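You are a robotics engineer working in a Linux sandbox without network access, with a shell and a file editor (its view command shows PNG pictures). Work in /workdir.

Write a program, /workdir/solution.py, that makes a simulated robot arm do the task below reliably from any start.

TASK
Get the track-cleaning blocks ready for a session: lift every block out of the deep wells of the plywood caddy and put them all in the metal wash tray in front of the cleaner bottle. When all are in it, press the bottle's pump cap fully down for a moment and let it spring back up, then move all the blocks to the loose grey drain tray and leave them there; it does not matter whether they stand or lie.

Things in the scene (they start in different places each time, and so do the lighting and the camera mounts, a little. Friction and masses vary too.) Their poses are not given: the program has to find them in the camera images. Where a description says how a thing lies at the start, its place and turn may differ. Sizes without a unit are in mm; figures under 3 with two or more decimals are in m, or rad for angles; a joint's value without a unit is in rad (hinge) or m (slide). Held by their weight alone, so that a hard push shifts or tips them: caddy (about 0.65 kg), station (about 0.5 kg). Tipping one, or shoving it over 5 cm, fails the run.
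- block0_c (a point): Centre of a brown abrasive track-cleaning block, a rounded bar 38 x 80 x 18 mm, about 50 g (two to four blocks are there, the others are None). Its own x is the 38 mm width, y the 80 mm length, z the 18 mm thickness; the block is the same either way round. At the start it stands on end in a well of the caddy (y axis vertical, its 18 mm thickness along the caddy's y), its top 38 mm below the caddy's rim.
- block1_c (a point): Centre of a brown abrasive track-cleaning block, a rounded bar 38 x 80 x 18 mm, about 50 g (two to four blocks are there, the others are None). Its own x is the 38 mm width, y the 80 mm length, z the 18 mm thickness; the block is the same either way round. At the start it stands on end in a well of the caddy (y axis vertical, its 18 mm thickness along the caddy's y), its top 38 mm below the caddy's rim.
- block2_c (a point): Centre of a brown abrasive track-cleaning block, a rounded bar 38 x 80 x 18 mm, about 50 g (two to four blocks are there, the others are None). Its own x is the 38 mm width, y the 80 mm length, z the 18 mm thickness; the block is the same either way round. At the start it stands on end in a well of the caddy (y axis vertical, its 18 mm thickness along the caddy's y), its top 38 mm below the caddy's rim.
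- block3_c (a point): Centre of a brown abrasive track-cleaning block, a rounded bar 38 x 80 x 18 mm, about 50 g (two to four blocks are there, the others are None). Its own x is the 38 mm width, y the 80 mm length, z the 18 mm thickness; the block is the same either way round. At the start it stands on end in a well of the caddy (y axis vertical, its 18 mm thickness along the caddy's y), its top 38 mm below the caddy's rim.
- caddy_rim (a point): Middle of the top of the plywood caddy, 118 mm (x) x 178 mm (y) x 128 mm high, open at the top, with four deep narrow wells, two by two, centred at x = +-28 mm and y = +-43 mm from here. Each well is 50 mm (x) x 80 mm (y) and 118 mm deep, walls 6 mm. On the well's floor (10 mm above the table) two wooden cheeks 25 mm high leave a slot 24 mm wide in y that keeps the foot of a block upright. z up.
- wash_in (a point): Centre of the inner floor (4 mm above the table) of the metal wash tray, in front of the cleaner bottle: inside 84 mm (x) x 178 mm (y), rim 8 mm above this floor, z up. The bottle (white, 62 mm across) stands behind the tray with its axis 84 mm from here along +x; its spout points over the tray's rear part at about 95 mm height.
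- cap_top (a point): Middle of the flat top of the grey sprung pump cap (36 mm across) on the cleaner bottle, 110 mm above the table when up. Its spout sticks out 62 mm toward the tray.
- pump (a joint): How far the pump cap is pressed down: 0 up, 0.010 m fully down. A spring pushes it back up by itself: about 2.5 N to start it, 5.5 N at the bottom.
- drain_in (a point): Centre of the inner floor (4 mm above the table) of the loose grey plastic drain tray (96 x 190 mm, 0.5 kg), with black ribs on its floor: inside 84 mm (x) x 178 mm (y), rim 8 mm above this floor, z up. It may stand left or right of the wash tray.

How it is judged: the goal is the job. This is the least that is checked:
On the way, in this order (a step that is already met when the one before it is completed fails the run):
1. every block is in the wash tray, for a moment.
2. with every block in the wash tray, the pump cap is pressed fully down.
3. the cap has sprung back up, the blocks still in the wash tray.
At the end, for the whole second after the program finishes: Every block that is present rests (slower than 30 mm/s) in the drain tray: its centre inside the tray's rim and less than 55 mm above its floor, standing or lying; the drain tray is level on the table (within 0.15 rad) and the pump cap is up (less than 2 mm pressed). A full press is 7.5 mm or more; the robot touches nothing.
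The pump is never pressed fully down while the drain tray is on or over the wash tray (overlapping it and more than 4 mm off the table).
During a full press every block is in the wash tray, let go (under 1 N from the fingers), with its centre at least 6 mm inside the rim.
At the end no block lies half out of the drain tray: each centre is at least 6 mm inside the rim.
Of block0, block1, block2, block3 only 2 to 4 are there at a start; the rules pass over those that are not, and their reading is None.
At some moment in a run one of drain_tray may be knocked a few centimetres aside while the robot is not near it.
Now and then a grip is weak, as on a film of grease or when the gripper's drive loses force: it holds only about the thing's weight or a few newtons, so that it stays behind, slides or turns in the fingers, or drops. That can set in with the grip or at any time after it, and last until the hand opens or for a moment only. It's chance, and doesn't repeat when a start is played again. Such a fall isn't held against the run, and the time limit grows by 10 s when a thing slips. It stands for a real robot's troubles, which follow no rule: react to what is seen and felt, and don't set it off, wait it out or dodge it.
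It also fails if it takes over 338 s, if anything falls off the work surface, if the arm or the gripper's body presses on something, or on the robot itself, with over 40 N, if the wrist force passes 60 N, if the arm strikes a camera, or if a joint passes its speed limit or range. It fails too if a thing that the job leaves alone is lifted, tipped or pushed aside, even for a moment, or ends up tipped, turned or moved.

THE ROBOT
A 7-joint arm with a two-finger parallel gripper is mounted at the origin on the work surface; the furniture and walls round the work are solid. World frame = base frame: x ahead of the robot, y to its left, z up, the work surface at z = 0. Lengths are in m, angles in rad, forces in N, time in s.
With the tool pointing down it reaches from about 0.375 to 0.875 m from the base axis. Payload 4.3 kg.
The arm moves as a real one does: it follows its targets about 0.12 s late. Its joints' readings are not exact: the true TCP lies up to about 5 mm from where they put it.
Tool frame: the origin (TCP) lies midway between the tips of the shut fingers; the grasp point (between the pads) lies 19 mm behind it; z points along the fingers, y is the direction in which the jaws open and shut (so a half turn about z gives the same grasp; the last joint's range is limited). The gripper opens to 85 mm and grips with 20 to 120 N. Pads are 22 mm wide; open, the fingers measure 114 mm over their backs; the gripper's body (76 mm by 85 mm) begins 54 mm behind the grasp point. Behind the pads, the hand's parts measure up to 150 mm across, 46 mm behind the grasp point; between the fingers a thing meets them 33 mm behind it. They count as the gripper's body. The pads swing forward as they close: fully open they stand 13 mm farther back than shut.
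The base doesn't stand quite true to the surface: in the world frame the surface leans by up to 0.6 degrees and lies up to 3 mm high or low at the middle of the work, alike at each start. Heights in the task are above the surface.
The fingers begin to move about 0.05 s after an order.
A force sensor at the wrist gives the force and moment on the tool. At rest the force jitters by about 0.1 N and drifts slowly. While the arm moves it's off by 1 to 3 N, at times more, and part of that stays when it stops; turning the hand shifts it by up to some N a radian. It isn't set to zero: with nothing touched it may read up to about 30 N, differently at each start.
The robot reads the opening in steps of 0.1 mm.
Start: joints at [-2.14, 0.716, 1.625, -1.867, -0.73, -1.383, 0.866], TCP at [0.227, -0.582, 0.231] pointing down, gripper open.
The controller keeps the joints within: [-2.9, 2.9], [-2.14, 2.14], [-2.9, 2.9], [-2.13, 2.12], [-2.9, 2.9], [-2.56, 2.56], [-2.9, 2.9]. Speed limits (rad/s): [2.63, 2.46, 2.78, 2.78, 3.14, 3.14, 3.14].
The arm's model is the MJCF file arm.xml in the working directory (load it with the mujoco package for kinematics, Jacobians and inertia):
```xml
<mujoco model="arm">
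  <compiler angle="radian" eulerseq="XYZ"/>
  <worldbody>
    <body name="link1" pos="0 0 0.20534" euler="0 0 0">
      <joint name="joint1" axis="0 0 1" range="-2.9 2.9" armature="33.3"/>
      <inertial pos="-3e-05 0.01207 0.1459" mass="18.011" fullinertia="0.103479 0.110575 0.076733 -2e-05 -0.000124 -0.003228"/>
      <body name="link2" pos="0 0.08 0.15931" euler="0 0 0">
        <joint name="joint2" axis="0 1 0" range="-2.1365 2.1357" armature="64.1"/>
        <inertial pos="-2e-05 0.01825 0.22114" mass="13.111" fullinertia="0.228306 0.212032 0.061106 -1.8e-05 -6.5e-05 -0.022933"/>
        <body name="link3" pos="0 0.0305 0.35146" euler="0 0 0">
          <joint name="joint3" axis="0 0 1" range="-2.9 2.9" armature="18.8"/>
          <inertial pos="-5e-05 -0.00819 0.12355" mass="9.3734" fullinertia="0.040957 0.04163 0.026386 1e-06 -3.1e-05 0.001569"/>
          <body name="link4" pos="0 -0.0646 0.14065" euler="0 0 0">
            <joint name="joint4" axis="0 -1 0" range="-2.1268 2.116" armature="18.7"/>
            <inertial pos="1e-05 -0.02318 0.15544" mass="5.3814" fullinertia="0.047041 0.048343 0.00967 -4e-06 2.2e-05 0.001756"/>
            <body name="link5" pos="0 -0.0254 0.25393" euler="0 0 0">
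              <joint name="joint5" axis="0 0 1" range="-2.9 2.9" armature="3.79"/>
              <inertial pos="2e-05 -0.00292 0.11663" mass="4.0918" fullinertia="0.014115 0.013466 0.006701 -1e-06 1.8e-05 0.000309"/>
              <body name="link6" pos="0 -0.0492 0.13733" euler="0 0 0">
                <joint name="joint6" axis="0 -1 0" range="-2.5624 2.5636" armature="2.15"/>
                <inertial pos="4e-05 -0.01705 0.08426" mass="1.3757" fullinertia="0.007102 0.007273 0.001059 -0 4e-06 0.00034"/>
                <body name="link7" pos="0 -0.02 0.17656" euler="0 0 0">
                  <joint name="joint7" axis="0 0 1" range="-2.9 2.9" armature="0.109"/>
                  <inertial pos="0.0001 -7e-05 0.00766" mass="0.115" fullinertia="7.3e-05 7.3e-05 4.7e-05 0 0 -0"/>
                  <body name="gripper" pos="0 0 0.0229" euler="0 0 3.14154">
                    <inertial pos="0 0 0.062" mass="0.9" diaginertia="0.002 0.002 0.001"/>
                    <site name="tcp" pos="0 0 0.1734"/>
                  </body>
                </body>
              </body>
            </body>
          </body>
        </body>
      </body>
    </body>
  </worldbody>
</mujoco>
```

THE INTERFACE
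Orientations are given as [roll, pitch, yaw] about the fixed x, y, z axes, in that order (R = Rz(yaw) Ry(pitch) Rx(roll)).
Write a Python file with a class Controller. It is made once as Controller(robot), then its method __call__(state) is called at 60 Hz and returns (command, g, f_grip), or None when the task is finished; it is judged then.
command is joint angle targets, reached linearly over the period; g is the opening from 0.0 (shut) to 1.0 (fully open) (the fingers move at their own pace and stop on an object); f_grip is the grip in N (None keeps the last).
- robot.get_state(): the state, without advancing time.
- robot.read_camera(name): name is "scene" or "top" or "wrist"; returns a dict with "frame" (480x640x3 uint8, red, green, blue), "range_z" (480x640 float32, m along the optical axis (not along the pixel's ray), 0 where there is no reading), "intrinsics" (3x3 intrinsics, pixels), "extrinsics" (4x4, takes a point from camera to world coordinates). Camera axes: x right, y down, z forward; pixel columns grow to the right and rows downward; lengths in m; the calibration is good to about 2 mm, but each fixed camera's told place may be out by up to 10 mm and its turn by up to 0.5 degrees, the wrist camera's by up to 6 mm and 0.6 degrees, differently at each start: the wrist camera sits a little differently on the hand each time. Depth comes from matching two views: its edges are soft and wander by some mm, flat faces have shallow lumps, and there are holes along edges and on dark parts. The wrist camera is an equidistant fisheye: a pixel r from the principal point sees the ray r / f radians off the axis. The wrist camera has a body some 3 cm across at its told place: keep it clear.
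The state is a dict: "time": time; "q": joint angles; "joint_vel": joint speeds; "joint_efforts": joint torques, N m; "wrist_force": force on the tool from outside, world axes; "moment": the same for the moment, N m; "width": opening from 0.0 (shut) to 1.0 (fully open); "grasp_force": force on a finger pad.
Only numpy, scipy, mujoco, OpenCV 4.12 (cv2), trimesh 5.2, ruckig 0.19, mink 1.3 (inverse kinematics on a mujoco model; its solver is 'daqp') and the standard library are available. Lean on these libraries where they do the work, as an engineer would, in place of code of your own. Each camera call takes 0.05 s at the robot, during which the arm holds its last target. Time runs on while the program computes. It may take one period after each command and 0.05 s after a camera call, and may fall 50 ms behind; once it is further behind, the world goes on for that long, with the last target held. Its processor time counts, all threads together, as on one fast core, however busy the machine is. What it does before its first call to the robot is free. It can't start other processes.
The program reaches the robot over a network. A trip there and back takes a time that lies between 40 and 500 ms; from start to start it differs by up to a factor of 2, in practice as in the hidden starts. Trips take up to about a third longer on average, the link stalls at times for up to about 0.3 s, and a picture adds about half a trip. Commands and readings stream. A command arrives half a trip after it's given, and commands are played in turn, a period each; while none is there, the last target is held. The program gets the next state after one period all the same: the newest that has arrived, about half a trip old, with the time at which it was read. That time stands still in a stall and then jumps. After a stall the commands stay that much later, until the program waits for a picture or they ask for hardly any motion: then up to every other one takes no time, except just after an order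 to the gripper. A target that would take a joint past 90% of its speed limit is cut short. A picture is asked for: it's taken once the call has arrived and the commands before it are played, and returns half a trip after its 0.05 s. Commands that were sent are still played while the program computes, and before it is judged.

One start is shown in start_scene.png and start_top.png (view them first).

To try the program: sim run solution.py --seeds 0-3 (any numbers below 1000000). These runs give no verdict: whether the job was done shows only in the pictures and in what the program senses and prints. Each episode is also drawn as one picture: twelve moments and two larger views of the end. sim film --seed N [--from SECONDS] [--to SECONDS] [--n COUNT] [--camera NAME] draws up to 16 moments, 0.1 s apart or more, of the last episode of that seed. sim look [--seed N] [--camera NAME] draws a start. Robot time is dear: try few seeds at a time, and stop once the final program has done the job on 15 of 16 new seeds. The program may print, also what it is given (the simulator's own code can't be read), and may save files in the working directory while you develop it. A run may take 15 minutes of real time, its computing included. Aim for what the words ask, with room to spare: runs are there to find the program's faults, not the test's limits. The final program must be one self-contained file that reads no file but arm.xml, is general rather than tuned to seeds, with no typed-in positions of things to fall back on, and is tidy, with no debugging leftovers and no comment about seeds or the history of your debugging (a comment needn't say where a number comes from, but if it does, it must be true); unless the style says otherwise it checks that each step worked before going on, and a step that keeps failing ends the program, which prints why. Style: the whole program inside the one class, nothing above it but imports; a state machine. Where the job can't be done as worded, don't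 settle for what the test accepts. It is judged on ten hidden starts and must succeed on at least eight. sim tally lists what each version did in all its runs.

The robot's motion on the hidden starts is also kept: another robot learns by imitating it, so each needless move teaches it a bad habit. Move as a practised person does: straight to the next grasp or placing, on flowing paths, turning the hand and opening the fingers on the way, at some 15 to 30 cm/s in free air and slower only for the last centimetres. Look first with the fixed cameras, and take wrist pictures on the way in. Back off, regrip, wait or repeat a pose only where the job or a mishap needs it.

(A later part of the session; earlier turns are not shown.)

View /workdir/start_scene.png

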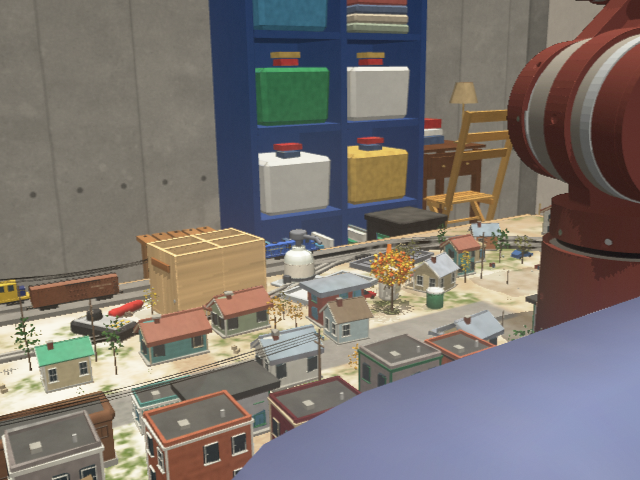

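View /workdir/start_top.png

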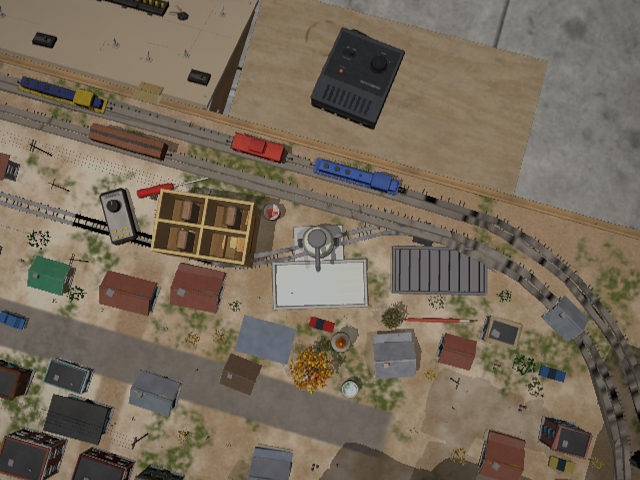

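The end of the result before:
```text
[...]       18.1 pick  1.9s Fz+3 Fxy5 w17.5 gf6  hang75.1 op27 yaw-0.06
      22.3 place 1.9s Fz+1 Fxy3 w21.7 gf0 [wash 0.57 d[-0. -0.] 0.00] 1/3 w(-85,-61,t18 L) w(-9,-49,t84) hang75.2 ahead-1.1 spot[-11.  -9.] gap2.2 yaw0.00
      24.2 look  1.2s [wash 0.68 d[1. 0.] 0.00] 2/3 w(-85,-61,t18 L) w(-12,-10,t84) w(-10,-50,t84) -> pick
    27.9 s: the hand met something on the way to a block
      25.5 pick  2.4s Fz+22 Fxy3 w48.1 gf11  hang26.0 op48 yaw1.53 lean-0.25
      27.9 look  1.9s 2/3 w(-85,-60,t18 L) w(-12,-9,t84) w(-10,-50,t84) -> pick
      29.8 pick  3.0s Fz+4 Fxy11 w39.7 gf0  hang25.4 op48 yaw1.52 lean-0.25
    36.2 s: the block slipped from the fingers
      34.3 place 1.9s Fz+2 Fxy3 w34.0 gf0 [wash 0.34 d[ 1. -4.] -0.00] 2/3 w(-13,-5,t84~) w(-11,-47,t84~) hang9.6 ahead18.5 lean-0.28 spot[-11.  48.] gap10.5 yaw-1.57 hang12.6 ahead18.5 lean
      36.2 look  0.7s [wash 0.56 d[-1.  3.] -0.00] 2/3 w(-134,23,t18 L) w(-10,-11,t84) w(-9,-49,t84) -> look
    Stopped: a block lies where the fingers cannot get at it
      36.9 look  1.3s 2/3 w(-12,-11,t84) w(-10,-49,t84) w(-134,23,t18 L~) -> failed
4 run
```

```bash
cd /workdir && cat solution.py
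```

```bash
cd /workdir && sim tally; ls
```

```text
from collections import deque
from itertools import product
from types import SimpleNamespace

import cv2
import mink
import mujoco
import numpy as np
from scipy import fft, linalg, ndimage


class Controller:
    """Moves the blocks caddy -> wash tray, presses the pump, moves them on to the drain tray.

    A state machine: each state is a generator that yields once per control period and returns
    the name of the next state. The hand's pose is (x, y, z, yaw, lean, elbow): lean tips it from
    pointing down, about the jaw axis, and elbow is the angle of joint 3. A "site" is the caddy or
    a tray: a place, a turn and the table's z there. Heights are above the table unless called z.
    """

    DT = 1 / 60
    # Things (m)
    BLOCK = np.array([0.038, 0.080, 0.018])
    CADDY_RIM, WELL_FLOOR, CHEEK_TOP = 0.128, 0.010, 0.035
    WELLS = np.array([[x, y] for x in (-0.028, 0.028) for y in (-0.043, 0.043)])
    TRAY_FLOOR, TRAY_RIM, TRAY_HALF = 0.004, 0.012, np.array([0.042, 0.089])
    CAP_XY, CAP_TOP, PUMP_STROKE = np.array([0.084, 0.0]), 0.110, 0.010
    # Hand (m)
    OPENING = 0.085
    PAD_SIDE, PAD_HEEL = 0.011, -0.0505  # tool x of a pad's side, tool z of an open pad's rear face
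    GRIP = 20.0  # N
    GRIP_DEPTH = 0.014  # of the fingertips below a block's top, where there is room
    WELL_OPENING = 0.027
    WELL_REACH = 0.0433  # of the fingertips below the rim; the knuckles touch it at about 44 mm
    PITCH = 0.042  # of blocks standing in a row, with room for the fingers between them
    TIGHT_PITCH = 0.035  # the same, when a lying block takes up part of the tray
    SET_DOWN_GAP = 0.002
    # Motion
    FAST, NEAR, ACCEL = 0.28, 0.20, 0.9
    MAX_YAW = 2.1
    STICTION = np.array([0, 0, 0, 0.0022, 0, 0.0005, 0])  # lead (rad) for joints that stick when they reverse
    TURN_ARM = 0.16  # path length that counts for one radian of yaw, lean or elbow
    CLEAR = 0.140  # travelling height that clears the caddy and the bottle
    CELL = 0.001  # wrist height map
    MAX_MISHAPS, TIME_LIMIT = 10, 325.0

    def __init__(self, robot):
        self.robot = robot
        cv2.setNumThreads(1)
        self.model = mujoco.MjModel.from_xml_path("arm.xml")
        self.data = mujoco.MjData(self.model)
        self.arm = mink.Configuration(self.model)
        self.tool_task = mink.FrameTask("tcp", "site", position_cost=1.0, orientation_cost=0.5)
        self.elbow_task = mink.PostureTask(self.model, cost=[0, 0, 0.02, 0, 0, 0, 0])
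        self.limits = [mink.ConfigurationLimit(self.model, min_distance_from_limits=0.04)]
        self.shapes = self._draw_shapes()
        self.rays = {}
        self.mount_error, self.tool_in_camera = np.zeros(3), None
        self.forces = deque(maxlen=30)

        self.state = robot.get_state()
        self.arm.update(self.state["q"])
        tcp, rot = self._tool(self.state["q"])
        self.pose = np.r_[tcp, np.arctan2(rot[1, 0], rot[0, 0]), 0.0, self.state["q"][2]]
        self.opening = self.OPENING

        self.sites, self.background = {}, None
        self.source = self.target = None  # the sites the blocks are moved from and to
        self.table_z = 0.0
        self.clear_z = self.CLEAR  # lowest z of hand or load while travelling
        self.total = 0  # how many blocks there are
        self.blocks = []  # the blocks whose places are known, without the one in the hand
        self.epoch = 0  # goes up whenever blocks may have moved
        self.view = None  # where to look from next, if that is settled
        self.search = []  # views (xy, height, yaw) still to try for a missing block
        self.blocked = []  # centres of blocks for which there is no grasp at present
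        self.grasps = []  # planned grasps, in order
        self.load = None  # the block in the hand
        self.mishaps = 0
        self.states = {"survey": self._survey, "look": self._look, "pick": self._pick,
                       "carry": self._carry, "place": self._place, "press": self._press}
        self.running = self._survey()

    def __call__(self, state):
        self.state = state
        self.forces.append(np.array(state["wrist_force"]))
        before = self.arm.q.copy()
        while True:
            try:
                next(self.running)
                lead = self.STICTION * np.tanh((self.arm.q - before) / self.DT / 0.012)
                return self.arm.q + lead, self.opening / self.OPENING, self.GRIP
            except StopIteration as end:
                name = end.value
            if name in self.states and state["time"] > self.TIME_LIMIT:
                name = self._give_up("out of time")
            if name not in self.states:
                return None
            self.running = self.states[name]()

    # ------------------------------------------------------------------ states

    def _survey(self):
        """Calibrates the wrist camera and finds the sites from above, before the arm moves."""
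        yield
        if not any(self._calibrate_wrist() for _ in range(3)):
            return self._give_up("the wrist camera does not see the finger pads")
        if not any(self._survey_sites() for _ in range(3)):
            return self._give_up("the caddy and the two trays were not all found")
        self._begin_transfer("caddy", "wash")
        return "look"

    def _look(self):
        """Looks from the next view, then plans grasps, or ends the transfer if it is complete."""
        view, self.view = self.view or self._next_view(), None
        xy, height, yaw = view
        yield from self._travel(xy, max(self.table_z + height, self.clear_z + 0.025), yaw,
                                self.WELL_OPENING)
        scan = yield from self._observe()
        if not self.sites["caddy"].seen:
            return self._retry_look("the caddy is not where the top camera saw it", view)
        if not self._cap_is_up(scan):
            return self._retry_look("the pump cap has not sprung back", view)
        self.blocks = [b for b in self.blocks if b.seen == self.epoch or not self._well_seen(b)
                       or self._in_tray(b, self.target)]
        placed = sum(b.seen == self.epoch for b in self._placed())
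        if placed >= self.total:
            return self._end_transfer()

        solid, self.grasps = self._obstacles(scan), []
        for block in self._strays():
            if not self._well_seen(block) or (self.grasps and not block.upright):
                break
            if grasp := self._plan_grasp(scan, solid, block):
                self.grasps.append(grasp)
            elif not self.grasps:
                self.blocked.append(block.centre)
        if self.grasps:
            return "pick"
        if len(self.blocks) >= self.total and self.blocked and not self._strays():
            return self._give_up("a block lies where the fingers cannot get at it")
        if self._strays() or self.search:
            return "look"
        if len(self._placed()) == len(self.blocks) and self._bulk(scan) > self.total - 0.4:
            return self._end_transfer()
        return self._give_up(f"only {placed} of {self.total} blocks are in the "
                             f"{self.target.name} tray and no other can be found or reached")

    def _pick(self):
        """Goes to the next planned grasp and closes on the block."""
        grasp = self.grasps.pop(0)
        free = yield from self._travel(grasp.xy, grasp.z, grasp.yaw, grasp.opening, self._bumped,
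                                       grasp.lean)
        if not (free and (yield from self._settle())):
            yield from self._ease_off()
            if self.pose[2] > grasp.z + 0.003:
                return self._recover("the hand met something on the way to a block", grasp.xy)
        self.opening = 0.0
        size = grasp.load.size
        yield from self._until(lambda: self.state["grasp_force"] > self.GRIP / 2
                               or self._width() < size - 0.006, 1.0)
        if self.state["grasp_force"] < self.GRIP / 2 or abs(self._width() - size) > 0.006:
            yield from self._let_go(grasp.opening)
            return self._recover("the fingers did not get a firm hold", grasp.xy)
        self.load = grasp.load
        self.blocks = [b for b in self.blocks if not self._overlaps(b, grasp.centre)]
        return "carry"

    def _carry(self):
        """Lifts the block and takes it over its place in the target tray."""
        tray, load = self.target, self.load
        spot, yaws = self._preferred_spot()
        yaw = min(yaws, key=yaws.get)
        stand_back = 0.0 if load.upright else 0.045  # a lying block would hide its place
        xy = self._to_world(tray, spot) - self._turn(yaw) @ [stand_back, 0]
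        held = yield from self._travel(xy, self.clear_z + load.hang, yaw, watch=self._slipped)
        return "place" if held else self._lose_load()

    def _place(self):
        """Looks at the tray and the block in the hand, sets the block down and lets go."""
        scan = yield from self._observe()
        if self._slipped():
            return self._lose_load()
        if self.target.name not in scan.sites:
            return "place" if self._note_mishap(f"the {self.target.name} tray is not in sight") else "failed"
        self._measure_load(scan.picture)
        for _ in range(4):
            xy, z, yaw, block = self._plan_spot(scan)
            grip = self.state["grasp_force"]
            free = yield from self._travel(xy, z, yaw, lean=self.load.lean, watch=lambda: (
                self._slipped() or self._bumped() or abs(self.state["grasp_force"] - grip) > 10))
            if self._slipped():
                return self._lose_load()
            if free or self._bumped():
                break
            self._measure_load(self._picture("wrist"))  # the grip changed: the block may have slid
        if not (free and (yield from self._settle())):
            yield from self._ease_off()
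        if self._slipped():
            return self._lose_load()
        if self.pose[2] > z + 0.02:
            return "carry" if self._note_mishap("the block was stopped short of its place") else "failed"
        yield from self._let_go(self.load.size + 0.008)
        self.load = None
        self.blocks.append(block)
        self._new_epoch()
        return "pick" if self.grasps else "look"

    def _press(self):
        """Presses the pump cap to its stop with the shut fingers."""
        wash = self.sites["wash"]
        xy, top = self._to_world(wash, self.CAP_XY), wash.z + self.CAP_TOP
        rest = np.median(self.forces, axis=0)[2]

        def push():
            return self.state["wrist_force"][2] - rest

        bottom = top - self.PUMP_STROKE
        yield from self._travel(xy, bottom + 0.0007, wash.yaw, 0.0, lambda: push() > 12)
        yield from self._settle()
        yield from self._move([self._via(xy, bottom - 0.0008, self.pose[3:5], 0.004)],
                              lambda: push() > 8)
        yield from self._until(lambda: push() > 8, 0.25)
        depth = top - self._tool(self.state["q"])[0][2]
        if depth > 0.0085 and push() > 2.5:
            self._begin_transfer("wash", "drain")
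            return "look"
        self._new_epoch()
        return self._retry_look("the pump cap did not go fully down", self._site_view(wash))

    # ------------------------------------------------------------------ transitions

    def _begin_transfer(self, source, target):
        self.source, self.target = self.sites[source], self.sites[target]
        self._new_epoch()
        self.view = self._site_view(self.source)

    def _new_epoch(self):
        """Blocks may have moved: they count again only once they are seen again."""
        self.epoch += 1
        self.blocked = []
        start, way = self.source.xy, self.target.xy - self.source.xy
        stops = [(0.5, -0.03), (0.0, -0.03), (-0.4, -0.03), (0.1, 0.08), (0.7, 0.08),
                 (1.4, -0.03), (0.6, -0.11)]
        sweep = [(start + share * way + [ahead, 0], 0.23, 0.0) for share, ahead in stops]
        self.search = [self._site_view(self.target), *sweep, self._view_of(self.target.xy)]

    def _end_transfer(self):
        print(f"{self.state['time']:.1f} s: all {self.total} blocks are in the {self.target.name} tray")
        return "press" if self.target.name == "wash" else "done"

    @staticmethod
    def _give_up(why):
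        print(f"Stopped: {why}")
        return "failed"

    def _note_mishap(self, what):
        """Counts a mishap; False once there have been too many to go on."""
        self.mishaps += 1
        print(f"{self.state['time']:.1f} s: {what}")
        if self.mishaps > self.MAX_MISHAPS:
            self._give_up(f"too many mishaps, the last being that {what}")
        return self.mishaps <= self.MAX_MISHAPS

    def _retry_look(self, what, view):
        self.view = view
        return "look" if self._note_mishap(what) else "failed"

    def _recover(self, what, xy):
        """Drops all plans and starts looking afresh where things went wrong."""
        self.grasps = []
        self._new_epoch()
        return self._retry_look(what, self._view_of(xy))

    def _lose_load(self):
        self.load = None
        return self._recover("the block slipped from the fingers", self._tool(self.state["q"])[0][:2])

    def _next_view(self):
        """Over the next block to fetch; if there is none, over the target, then all around."""
        strays = self._strays()
        return self._view_of(strays[0].centre[:2]) if strays else self.search.pop(0)

    def _site_view(self, site):
        """A view of a site from the side that the hand comes from or is bound for."""
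        if site.name == "caddy":
            return self._to_world(site, [-0.028, 0]), 0.20, site.yaw
        toward = self.pose[:2] if site is self.target else self.target.xy
        side = np.clip(self._to_local(site, toward)[1], -0.035, 0.035)
        return self._to_world(site, [-0.015, side]), 0.17, site.yaw

    def _view_of(self, xy):
        caddy = self.sites["caddy"]
        if np.all(np.abs(self._to_local(caddy, xy)) < [0.059, 0.089]):
            return xy - self._turn(caddy.yaw) @ [0.04, 0], 0.22, caddy.yaw
        return xy - [0.03, 0], 0.21, 0.0

    # ------------------------------------------------------------------ planning grasps and places

    def _in_tray(self, block, tray):
        inside = np.abs(self._to_local(tray, block.centre[:2])) < self.TRAY_HALF - 0.009
        return inside.all() and block.centre[2] < self.TRAY_FLOOR + 0.05

    def _placed(self):
        return [block for block in self.blocks if self._in_tray(block, self.target)]

    def _strays(self):
        """Blocks still to fetch: the highest first, and of those the nearest to the target."""
        strays = [b for b in self.blocks if not self._in_tray(b, self.target)
                  and not any(self._overlaps(b, centre) for centre in self.blocked)]
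        return sorted(strays, key=lambda b: (-round(b.top / 0.03),
                                             np.linalg.norm(b.centre[:2] - self.target.xy)))
< truncated lines 313-817 >
...lates on a 1 mm grid about each site's origin, one channel per feature layer."""
        x, y = np.mgrid[-130:131, -130:131].astype(float)

        def box(half_x, half_y, at_x=0, at_y=0):
            return (np.clip(half_x + 0.5 - np.abs(x - at_x), 0, 1)
                    * np.clip(half_y + 0.5 - np.abs(y - at_y), 0, 1))

        def contrast(inside, outside):
            return inside / inside.sum() - outside / outside.sum()

        walls = box(59, 89) - sum(box(25, 40, *well) for well in 1000 * self.WELLS)
        floor, tray = box(42, 89), box(48, 95)
        ribs = sum(box(40, 2, 0, at) for at in range(-80, 81, 20))
        radius = np.hypot(x - 84, y)
        head = np.maximum(radius < 18, box(31, 5, 53))
        edge = floor - box(34, 81)
        apron = box(54, 101) - tray
        shapes = {
            "caddy": [contrast(walls, box(66, 96) - walls)],
            "tray": [contrast(tray - floor, edge + apron) / 2, contrast(edge, tray - floor + apron) / 2],
            "station": [contrast(head, (radius < 70) * (1 - head)) / 2,
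                        contrast(1.0 * (radius < 28), floor * (1 - head)) / 4,
                        contrast(floor * (1 - head), (box(60, 107) - tray) * (x < 40)) / 4],
            "ribs": [contrast(ribs, floor - ribs), contrast(floor, box(60, 107) - tray) / 4],
        }
        return {name: np.dstack(layers).astype(np.float32) for name, layers in shapes.items()}

    def _match(self, grid, layers, shape, yaws, coarse=1, around=None, reach=0.0):
        """Best place and turn of a template on the feature layers: (xy, yaw, score)."""
        image = cv2.merge([np.float32(layer) for layer in layers])
        cell, low = grid.cell * coarse, grid.low
        half = int(0.125 / cell)
        if around is not None:
            size = (2 * (half + int(np.ceil(reach / cell))) + 1) * coarse
            corner = np.rint((around - low) / grid.cell - (size - 1) / 2)
            image = cv2.warpAffine(image, np.c_[np.eye(2), -corner[::-1]], (size, size),
                                   flags=cv2.INTER_NEAREST)
            low = low + corner * grid.cell
        if coarse > 1:
            image = cv2.resize(image, None, fx=1 / coarse, fy=1 / coarse, interpolation=cv2.INTER_AREA)
            low = low + (coarse - 1) / 2 * grid.cell
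        zoom = 0.001 / cell
        template = cv2.GaussianBlur(self.shapes[shape], (0, 0), 0.5 / zoom) / zoom ** 2
        padded = [fft.next_fast_len(n, real=True) for n in image.shape[:2]]
        spectra = [fft.rfft2(layer, padded) for layer in cv2.split(image)]
        scores, places = [], []
        for yaw in yaws:
            warp = cv2.getRotationMatrix2D((130, 130), np.degrees(yaw), zoom)
            warp[:, 2] += half - 130
            turned = cv2.split(cv2.warpAffine(template, warp, (2 * half + 1,) * 2))
            summed = sum(a * fft.rfft2(b, padded).conj() for a, b in zip(spectra, turned))
            score = fft.irfft2(summed, padded)[:image.shape[0] - 2 * half, :image.shape[1] - 2 * half]
            i, j = np.unravel_index(np.argmax(score), score.shape)
            scores.append(score[i, j])
            places.append([self._peak(score[:, j]), self._peak(score[i])])
        best = int(np.argmax(scores))
        yaw = np.interp(self._peak(np.array(scores)), np.arange(len(yaws)), yaws)
        return low + (np.array(places[best]) + half) * cell, yaw, scores[best]

    @staticmethod
    def _peak(values):
        """Fractional index of the largest value."""
        i = int(np.argmax(values))
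        if i in (0, len(values) - 1):
            return float(i)
        a, b, c = values[i - 1:i + 2]
        return i + 0.5 * (c - a) / max(2 * b - a - c, 1e-9)

    def _survey_sites(self):
        """Finds the three sites in the top picture and keeps its heights as the background."""
        picture = self._picture("top")
        grid = self._height_map(picture, picture.points[..., 2] < 0.3, (0.25, -0.62), (0.98, 0.62), 0.002)
        height = cv2.medianBlur(grid.height, 3)
        colour = grid.colour.astype(np.float32) + 1
        light = np.log(colour.mean(axis=2))
        flat = np.abs(height - 0.005) < 0.015
        tint = (colour.max(axis=2) - colour.min(axis=2)) / colour.max(axis=2)
        grey = flat * np.clip(1.5 - tint / 0.15, 0, 1)
        lines = flat * np.clip(cv2.morphologyEx(light, cv2.MORPH_BLACKHAT, np.ones((1, 5))) / 0.4, 0, 1)
        layers = {
            "caddy": ("caddy", [np.abs(height - self.CADDY_RIM) < 0.025]),
            "wash": ("station", [np.abs(height - 0.1) < 0.025, height > 0.04, grey]),
            "drain": ("ribs", [lines, grey]),
        }
        for name, (shape, features) in layers.items():
            xy, yaw, _ = self._match(grid, features, shape, np.arange(-0.8, 0.81, 0.1), 2)
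            xy, yaw, score = self._match(grid, features, shape, yaw + np.linspace(-0.1, 0.1, 9), 1, xy, 0.008)
            if score < 0.2:
                return False
            self.sites[name] = SimpleNamespace(name=name, xy=xy, yaw=yaw, z=0.0, seen=False)
        caddy = self.sites["caddy"]
        slot = self._patch(-0.01, 0.01, -0.004, 0.004, 0.002)
        self.total = sum(np.median(self._sample(grid, height, self._to_world(caddy, well + slot))) > 0.068
                         for well in self.WELLS)
        grid.height = np.maximum(height, 0)
        self._paint(grid, grid.height, self._outline(caddy, [0.059, 0.089]), self.CHEEK_TOP + 0.005)
        grid.bulky = cv2.morphologyEx(grid.height * (grid.height > 0.05), cv2.MORPH_OPEN, np.ones((9, 9)))
        self.background = grid
        return True

    def _observe(self):
        """Scans with the wrist camera and updates the sites below it and the blocks."""
        tcp = self.pose[:3]
        yield from self._until(lambda: np.linalg.norm(self._tool(self.state["q"])[0] - tcp) < 0.04, 0.5)
        scan = self._scan()
        self.table_z = scan.plane @ np.r_[tcp[:2], 1]
        caddy = self.sites["caddy"]
        first, told = not caddy.seen, caddy.xy
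        scan.sites = [site.name for site in self.sites.values()
                      if np.linalg.norm(site.xy - tcp[:2]) < 0.14 and self._refine_site(scan, site)]
        if first and caddy.seen:  # the top camera's error is much the same for all it saw
            for name in ("wash", "drain"):
                self.sites[name].xy = self.sites[name].xy + caddy.xy - told
            self.background.low = self.background.low + caddy.xy - told
        found = self._find_blocks(scan)
        if first:
            in_wells = sum(np.linalg.norm(b.centre[:2] - caddy.xy) < 0.07 for b in found)
            self.total = max(self.total, in_wells)
        self._track_blocks(scan, found)
        self.clear_z = self.table_z + max([self.CLEAR] + [block.top + 0.025 for block in self.blocks])
        return scan

    def _scan(self):
        """A height map of what the wrist camera sees, without the hand and its load."""
        picture = self._picture("wrist")
        tcp = self._tool_at(picture)[0]
        ceiling = tcp[2] - 0.004 if self.load is None else tcp[2] - self.load.hang - 0.004
        keep = picture.sound & (picture.points[..., 2] < ceiling)
        reach = np.array([0.19, 0.26])
        centre = tcp[:2] + self._turn(self.pose[3]) @ [0.03, 0]
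        scan = self._height_map(picture, keep, centre - reach, centre + reach, self.CELL)
        box = np.ones((5, 5), np.uint8)
        filled = np.where(scan.height == -1, cv2.morphologyEx(scan.height, cv2.MORPH_CLOSE, box), scan.height)
        scan.surface = cv2.morphologyEx(filled, cv2.MORPH_OPEN, box)  # without wires and poles
        scan.picture = picture
        return scan

    def _refine_site(self, scan, site):
        """Updates a site's place, turn and table height from a wrist scan; False if not found."""
        height = scan.height
        if site.name == "caddy":
            shape, layers = "caddy", [np.abs(height - self.CADDY_RIM) < 0.005]
        else:
            shape = "tray"
            layers = [np.abs(height - self.TRAY_RIM) < 0.0045, np.abs(height - self.TRAY_FLOOR) < 0.002]
        reach, swing = (0.085, 0.5) if site.name == "drain" else (0.035, 0.15)
        yaws = site.yaw + np.arange(-swing, swing + 0.01, 0.05)
        xy, yaw, _ = self._match(scan, layers, shape, yaws, 3, site.xy, reach)
        fine = np.linspace(-0.03, 0.03, 5)
        elsewhere = site.seen and np.linalg.norm(xy - site.xy) > 0.006
        xy, yaw, score = self._match(scan, layers, shape, yaw + fine, 1, xy, 0.003)
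        if elsewhere:  # a partly hidden site is taken to have moved only on clear evidence
            unmoved = self._match(scan, layers, shape, site.yaw + fine, 1, site.xy, 0.002)
            if score < 1.2 * unmoved[2] + 0.02:
                xy, yaw, score = unmoved
        area = self._to_world(SimpleNamespace(xy=xy, yaw=yaw), self._patch(-0.045, 0.045, -0.09, 0.09))
        in_view = np.mean(np.abs(self._sample(scan, height, area)) < 0.02) if shape == "tray" else 1.0
        if score < 0.28 * max(in_view, 0.5):
            return False
        site.xy, site.yaw, site.z, site.seen = xy, yaw, scan.plane @ np.r_[xy, 1], True
        return True

    # ------------------------------------------------------------------ finding the blocks

    def _new_block(self, centre, axes):
        rise = np.abs(axes[2]) @ self.BLOCK / 2
        return SimpleNamespace(centre=centre, axes=axes, top=centre[2] + rise, bottom=centre[2] - rise,
                               upright=abs(axes[2, 1]) > 0.96, found=True, seen=self.epoch)

    def _overlaps(self, block, centre):
        """Whether a block centred there could only be this same block."""
        return np.all(np.abs((centre - block.centre) @ block.axes) < self.BLOCK / 2 + 0.005)

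    def _upper_face(self, block):
        """The block's most nearly vertical axis, and the normal and centre of its face on top."""
        down = int(np.argmax(np.abs(block.axes[2])))
        normal = block.axes[:, down] * np.sign(block.axes[2, down])
        return down, normal, block.centre + normal * self.BLOCK[down] / 2

    def _track_blocks(self, scan, found):
        """Takes the blocks just found, and keeps those known before unless they are seen to be gone."""
        kept = []
        for block in self.blocks:
            if any(self._overlaps(other, block.centre) for other in found):
                continue
            down, _, middle = self._upper_face(block)
            sides = np.delete(block.axes * self.BLOCK, down, axis=1)
            face = middle + self._patch(-0.35, 0.35, -0.35, 0.35, 0.1) @ sides.T
            heights = self._sample(scan, scan.height, face[:, :2])
            if np.mean((heights > -0.02) & (heights < face[:, 2] - 0.008)) < 0.25:
                block.found = False
                if np.mean(heights > face[:, 2] - 0.004) > 0.4:
                    block.seen = self.epoch
                kept.append(block)
        room = self.total - len(found) - (self.load is not None)
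        self.blocks = found + sorted(kept, key=lambda block: -block.seen)[:max(room, 0)]

    def _find_blocks(self, scan):
        """Blocks in any attitude, each recognised by the size and colour of its upper face."""
        smooth = cv2.medianBlur(scan.surface, 3)
        rough = cv2.blur(np.abs(smooth - cv2.blur(smooth, (3, 3))), (3, 3))
        slope = cv2.magnitude(cv2.Sobel(smooth, -1, 1, 0), cv2.Sobel(smooth, -1, 0, 1)) / (8 * scan.cell)
        seeds = ((smooth > 0.0145) & (rough < 0.0004) & (slope < 1.3)).astype(np.uint8)
        seeds = cv2.morphologyEx(seeds, cv2.MORPH_OPEN, np.ones((5, 5), np.uint8))
        count, labels, stats, _ = cv2.connectedComponentsWithStats(seeds, connectivity=4)
        blocks = []
        for label in range(1, count):
            left, top, wide, tall, area = stats[label]
            if not 120 < area < 3400:
                continue
            corner = np.maximum([top - 5, left - 5], 0)
            window = np.s_[corner[0]:top + tall + 5, corner[1]:left + wide + 5]
            seed = labels[window] == label
            xy = scan.low + (np.moveaxis(np.indices(seed.shape), 0, -1) + corner) * scan.cell
            raw = scan.height[window]
            points = np.dstack([xy, np.where(np.abs(raw - smooth[window]) < 0.002, raw, smooth[window])])
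            middle = points[seed].mean(axis=0)
            normal = np.linalg.eigh(np.cov(points[seed].T))[1][:, 0]
            normal *= np.sign(normal[2])
            off = np.abs((points - middle) @ normal)
            face = (cv2.dilate(seed.astype(np.uint8), np.ones((9, 9), np.uint8)) > 0) & (off < 0.0025)
            if not (np.mean(off[seed] < 0.0015) > 0.8 and self._is_new(points[seed])
                    and self._is_brown(np.median(scan.colour[window][seed], axis=0))):
                continue
            block = self._block_under(points[face], normal)
            if block and not any(self._overlaps(other, block.centre) for other in blocks):
                blocks.append(block)
        return blocks

    @staticmethod
    def _is_brown(colour):
        red, green, blue = np.moveaxis(np.float32(colour) + 1, -1, 0)
        return (green > 0.69 * red) & (green < 0.97 * red) & (blue > 0.45 * red) & (blue < 0.86 * red)

    def _is_new(self, points):
        """Whether the points stand above what the top camera saw there at the start."""
        before = self._sample(self.background, self.background.height, points[:, :2])
        return np.median(points[:, 2] - before) > 0.005

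    def _block_under(self, face, normal):
        """The block that has these points as a face, or None if no face is of their size."""
        if normal[2] > 0.995:  # a small face tells its tilt poorly
            normal = np.array([0.0, 0.0, 1.0])
        middle = face.mean(axis=0)
        span = linalg.null_space(normal[None])
        flat = (face - middle) @ span
        rect = cv2.minAreaRect(np.float32(flat * 1000))
        turn = self._turn(np.radians(rect[2]))
        spread, principal = np.linalg.eigh(np.cov(flat.T))
        if spread[1] > 2.5 * spread[0] and np.abs(principal[:, 0] @ turn).max() > 0.99:
            turn = principal  # steadier than the bounding box, where the two agree
        low, high = (flat @ turn).min(axis=0), (flat @ turn).max(axis=0)
        order = np.argsort(high - low)
        short, long = (high - low)[order]
        for across, along, under in ((2, 0, 1), (2, 1, 0), (0, 1, 2)):
            if (-0.007 < short - self.BLOCK[across] < 0.005
                    and 0.62 * self.BLOCK[along] < long < self.BLOCK[along] + 0.006):
                axes = np.zeros((3, 3))
                axes[:, across], axes[:, along], axes[:, under] = *(span @ turn)[:, order].T, normal
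                centre = middle + span @ turn @ (low + high) / 2 - normal * self.BLOCK[under] / 2
                block = self._new_block(centre, axes)
                if block.bottom > -0.008:
                    return block
        return None
```

```text
versions 1-3: 12 runs
version 4, probe.py: 1 runs, on seeds 2; peak wrist force 46 N, highest fall 0 mm, largest shift of a thing to be left alone 0 mm
version 5, dev.py: 2 runs, on seeds 2-3; peak wrist force 18 N, highest fall 0 mm, largest shift of a thing to be left alone 3 mm
version 6, dev.py: 1 runs, on seeds 0; peak wrist force 9 N, highest fall 1 mm, largest shift of a thing to be left alone 3 mm
version 7, ex2.py: 1 runs, on seeds 5; peak wrist force 2 N, highest fall 0 mm, largest shift of a thing to be left alone 33 mm
version 8, ex2.py: 1 runs, on seeds 6; peak wrist force 2 N, highest fall 0 mm, largest shift of a thing to be left alone 0 mm
version 9, dev.py: 4 runs, on seeds 4-7; peak wrist force 74 N, highest fall 0 mm, largest shift of a thing to be left alone 33 mm
version 10, dev.py: 1 runs, on seeds 5; peak wrist force 18 N, highest fall 0 mm, largest shift of a thing to be left alone 33 mm
version 11, dev.py: 2 runs, on seeds 4,7; peak wrist force 16 N, highest fall 126 mm, largest shift of a thing to be left alone 17 mm
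version 12, dev.py: 2 runs, on seeds 4,7; peak wrist force 22 N, highest fall 126 mm, largest shift of a thing to be left alone 16 mm
version 13, dev.py: 3 runs, on seeds 8-10; peak wrist force 62 N, highest fall 88 mm, largest shift of a thing to be left alone 13 mm
version 14, dev.py: 4 runs, on seeds 8-11; peak wrist force 67 N, highest fall 114 mm, largest shift of a thing to be left alone 42 mm
version 15, dev.py: 4 runs, on seeds 12-15; peak wrist force 22 N, highest fall 124 mm, largest shift of a thing to be left alone 40 mm
The program as it stands hasn't run.
a.png
arm.xml
b.png
c.png
cap.py
core.py
data
dev.py
devtail.py
ex1.py
ex2.py
mk.sh
pics
probe.py
probe_states.txt
rp.py
solution.py
start_scene.png
start_top.png
states.txt
t.py
u.py
v.py
```

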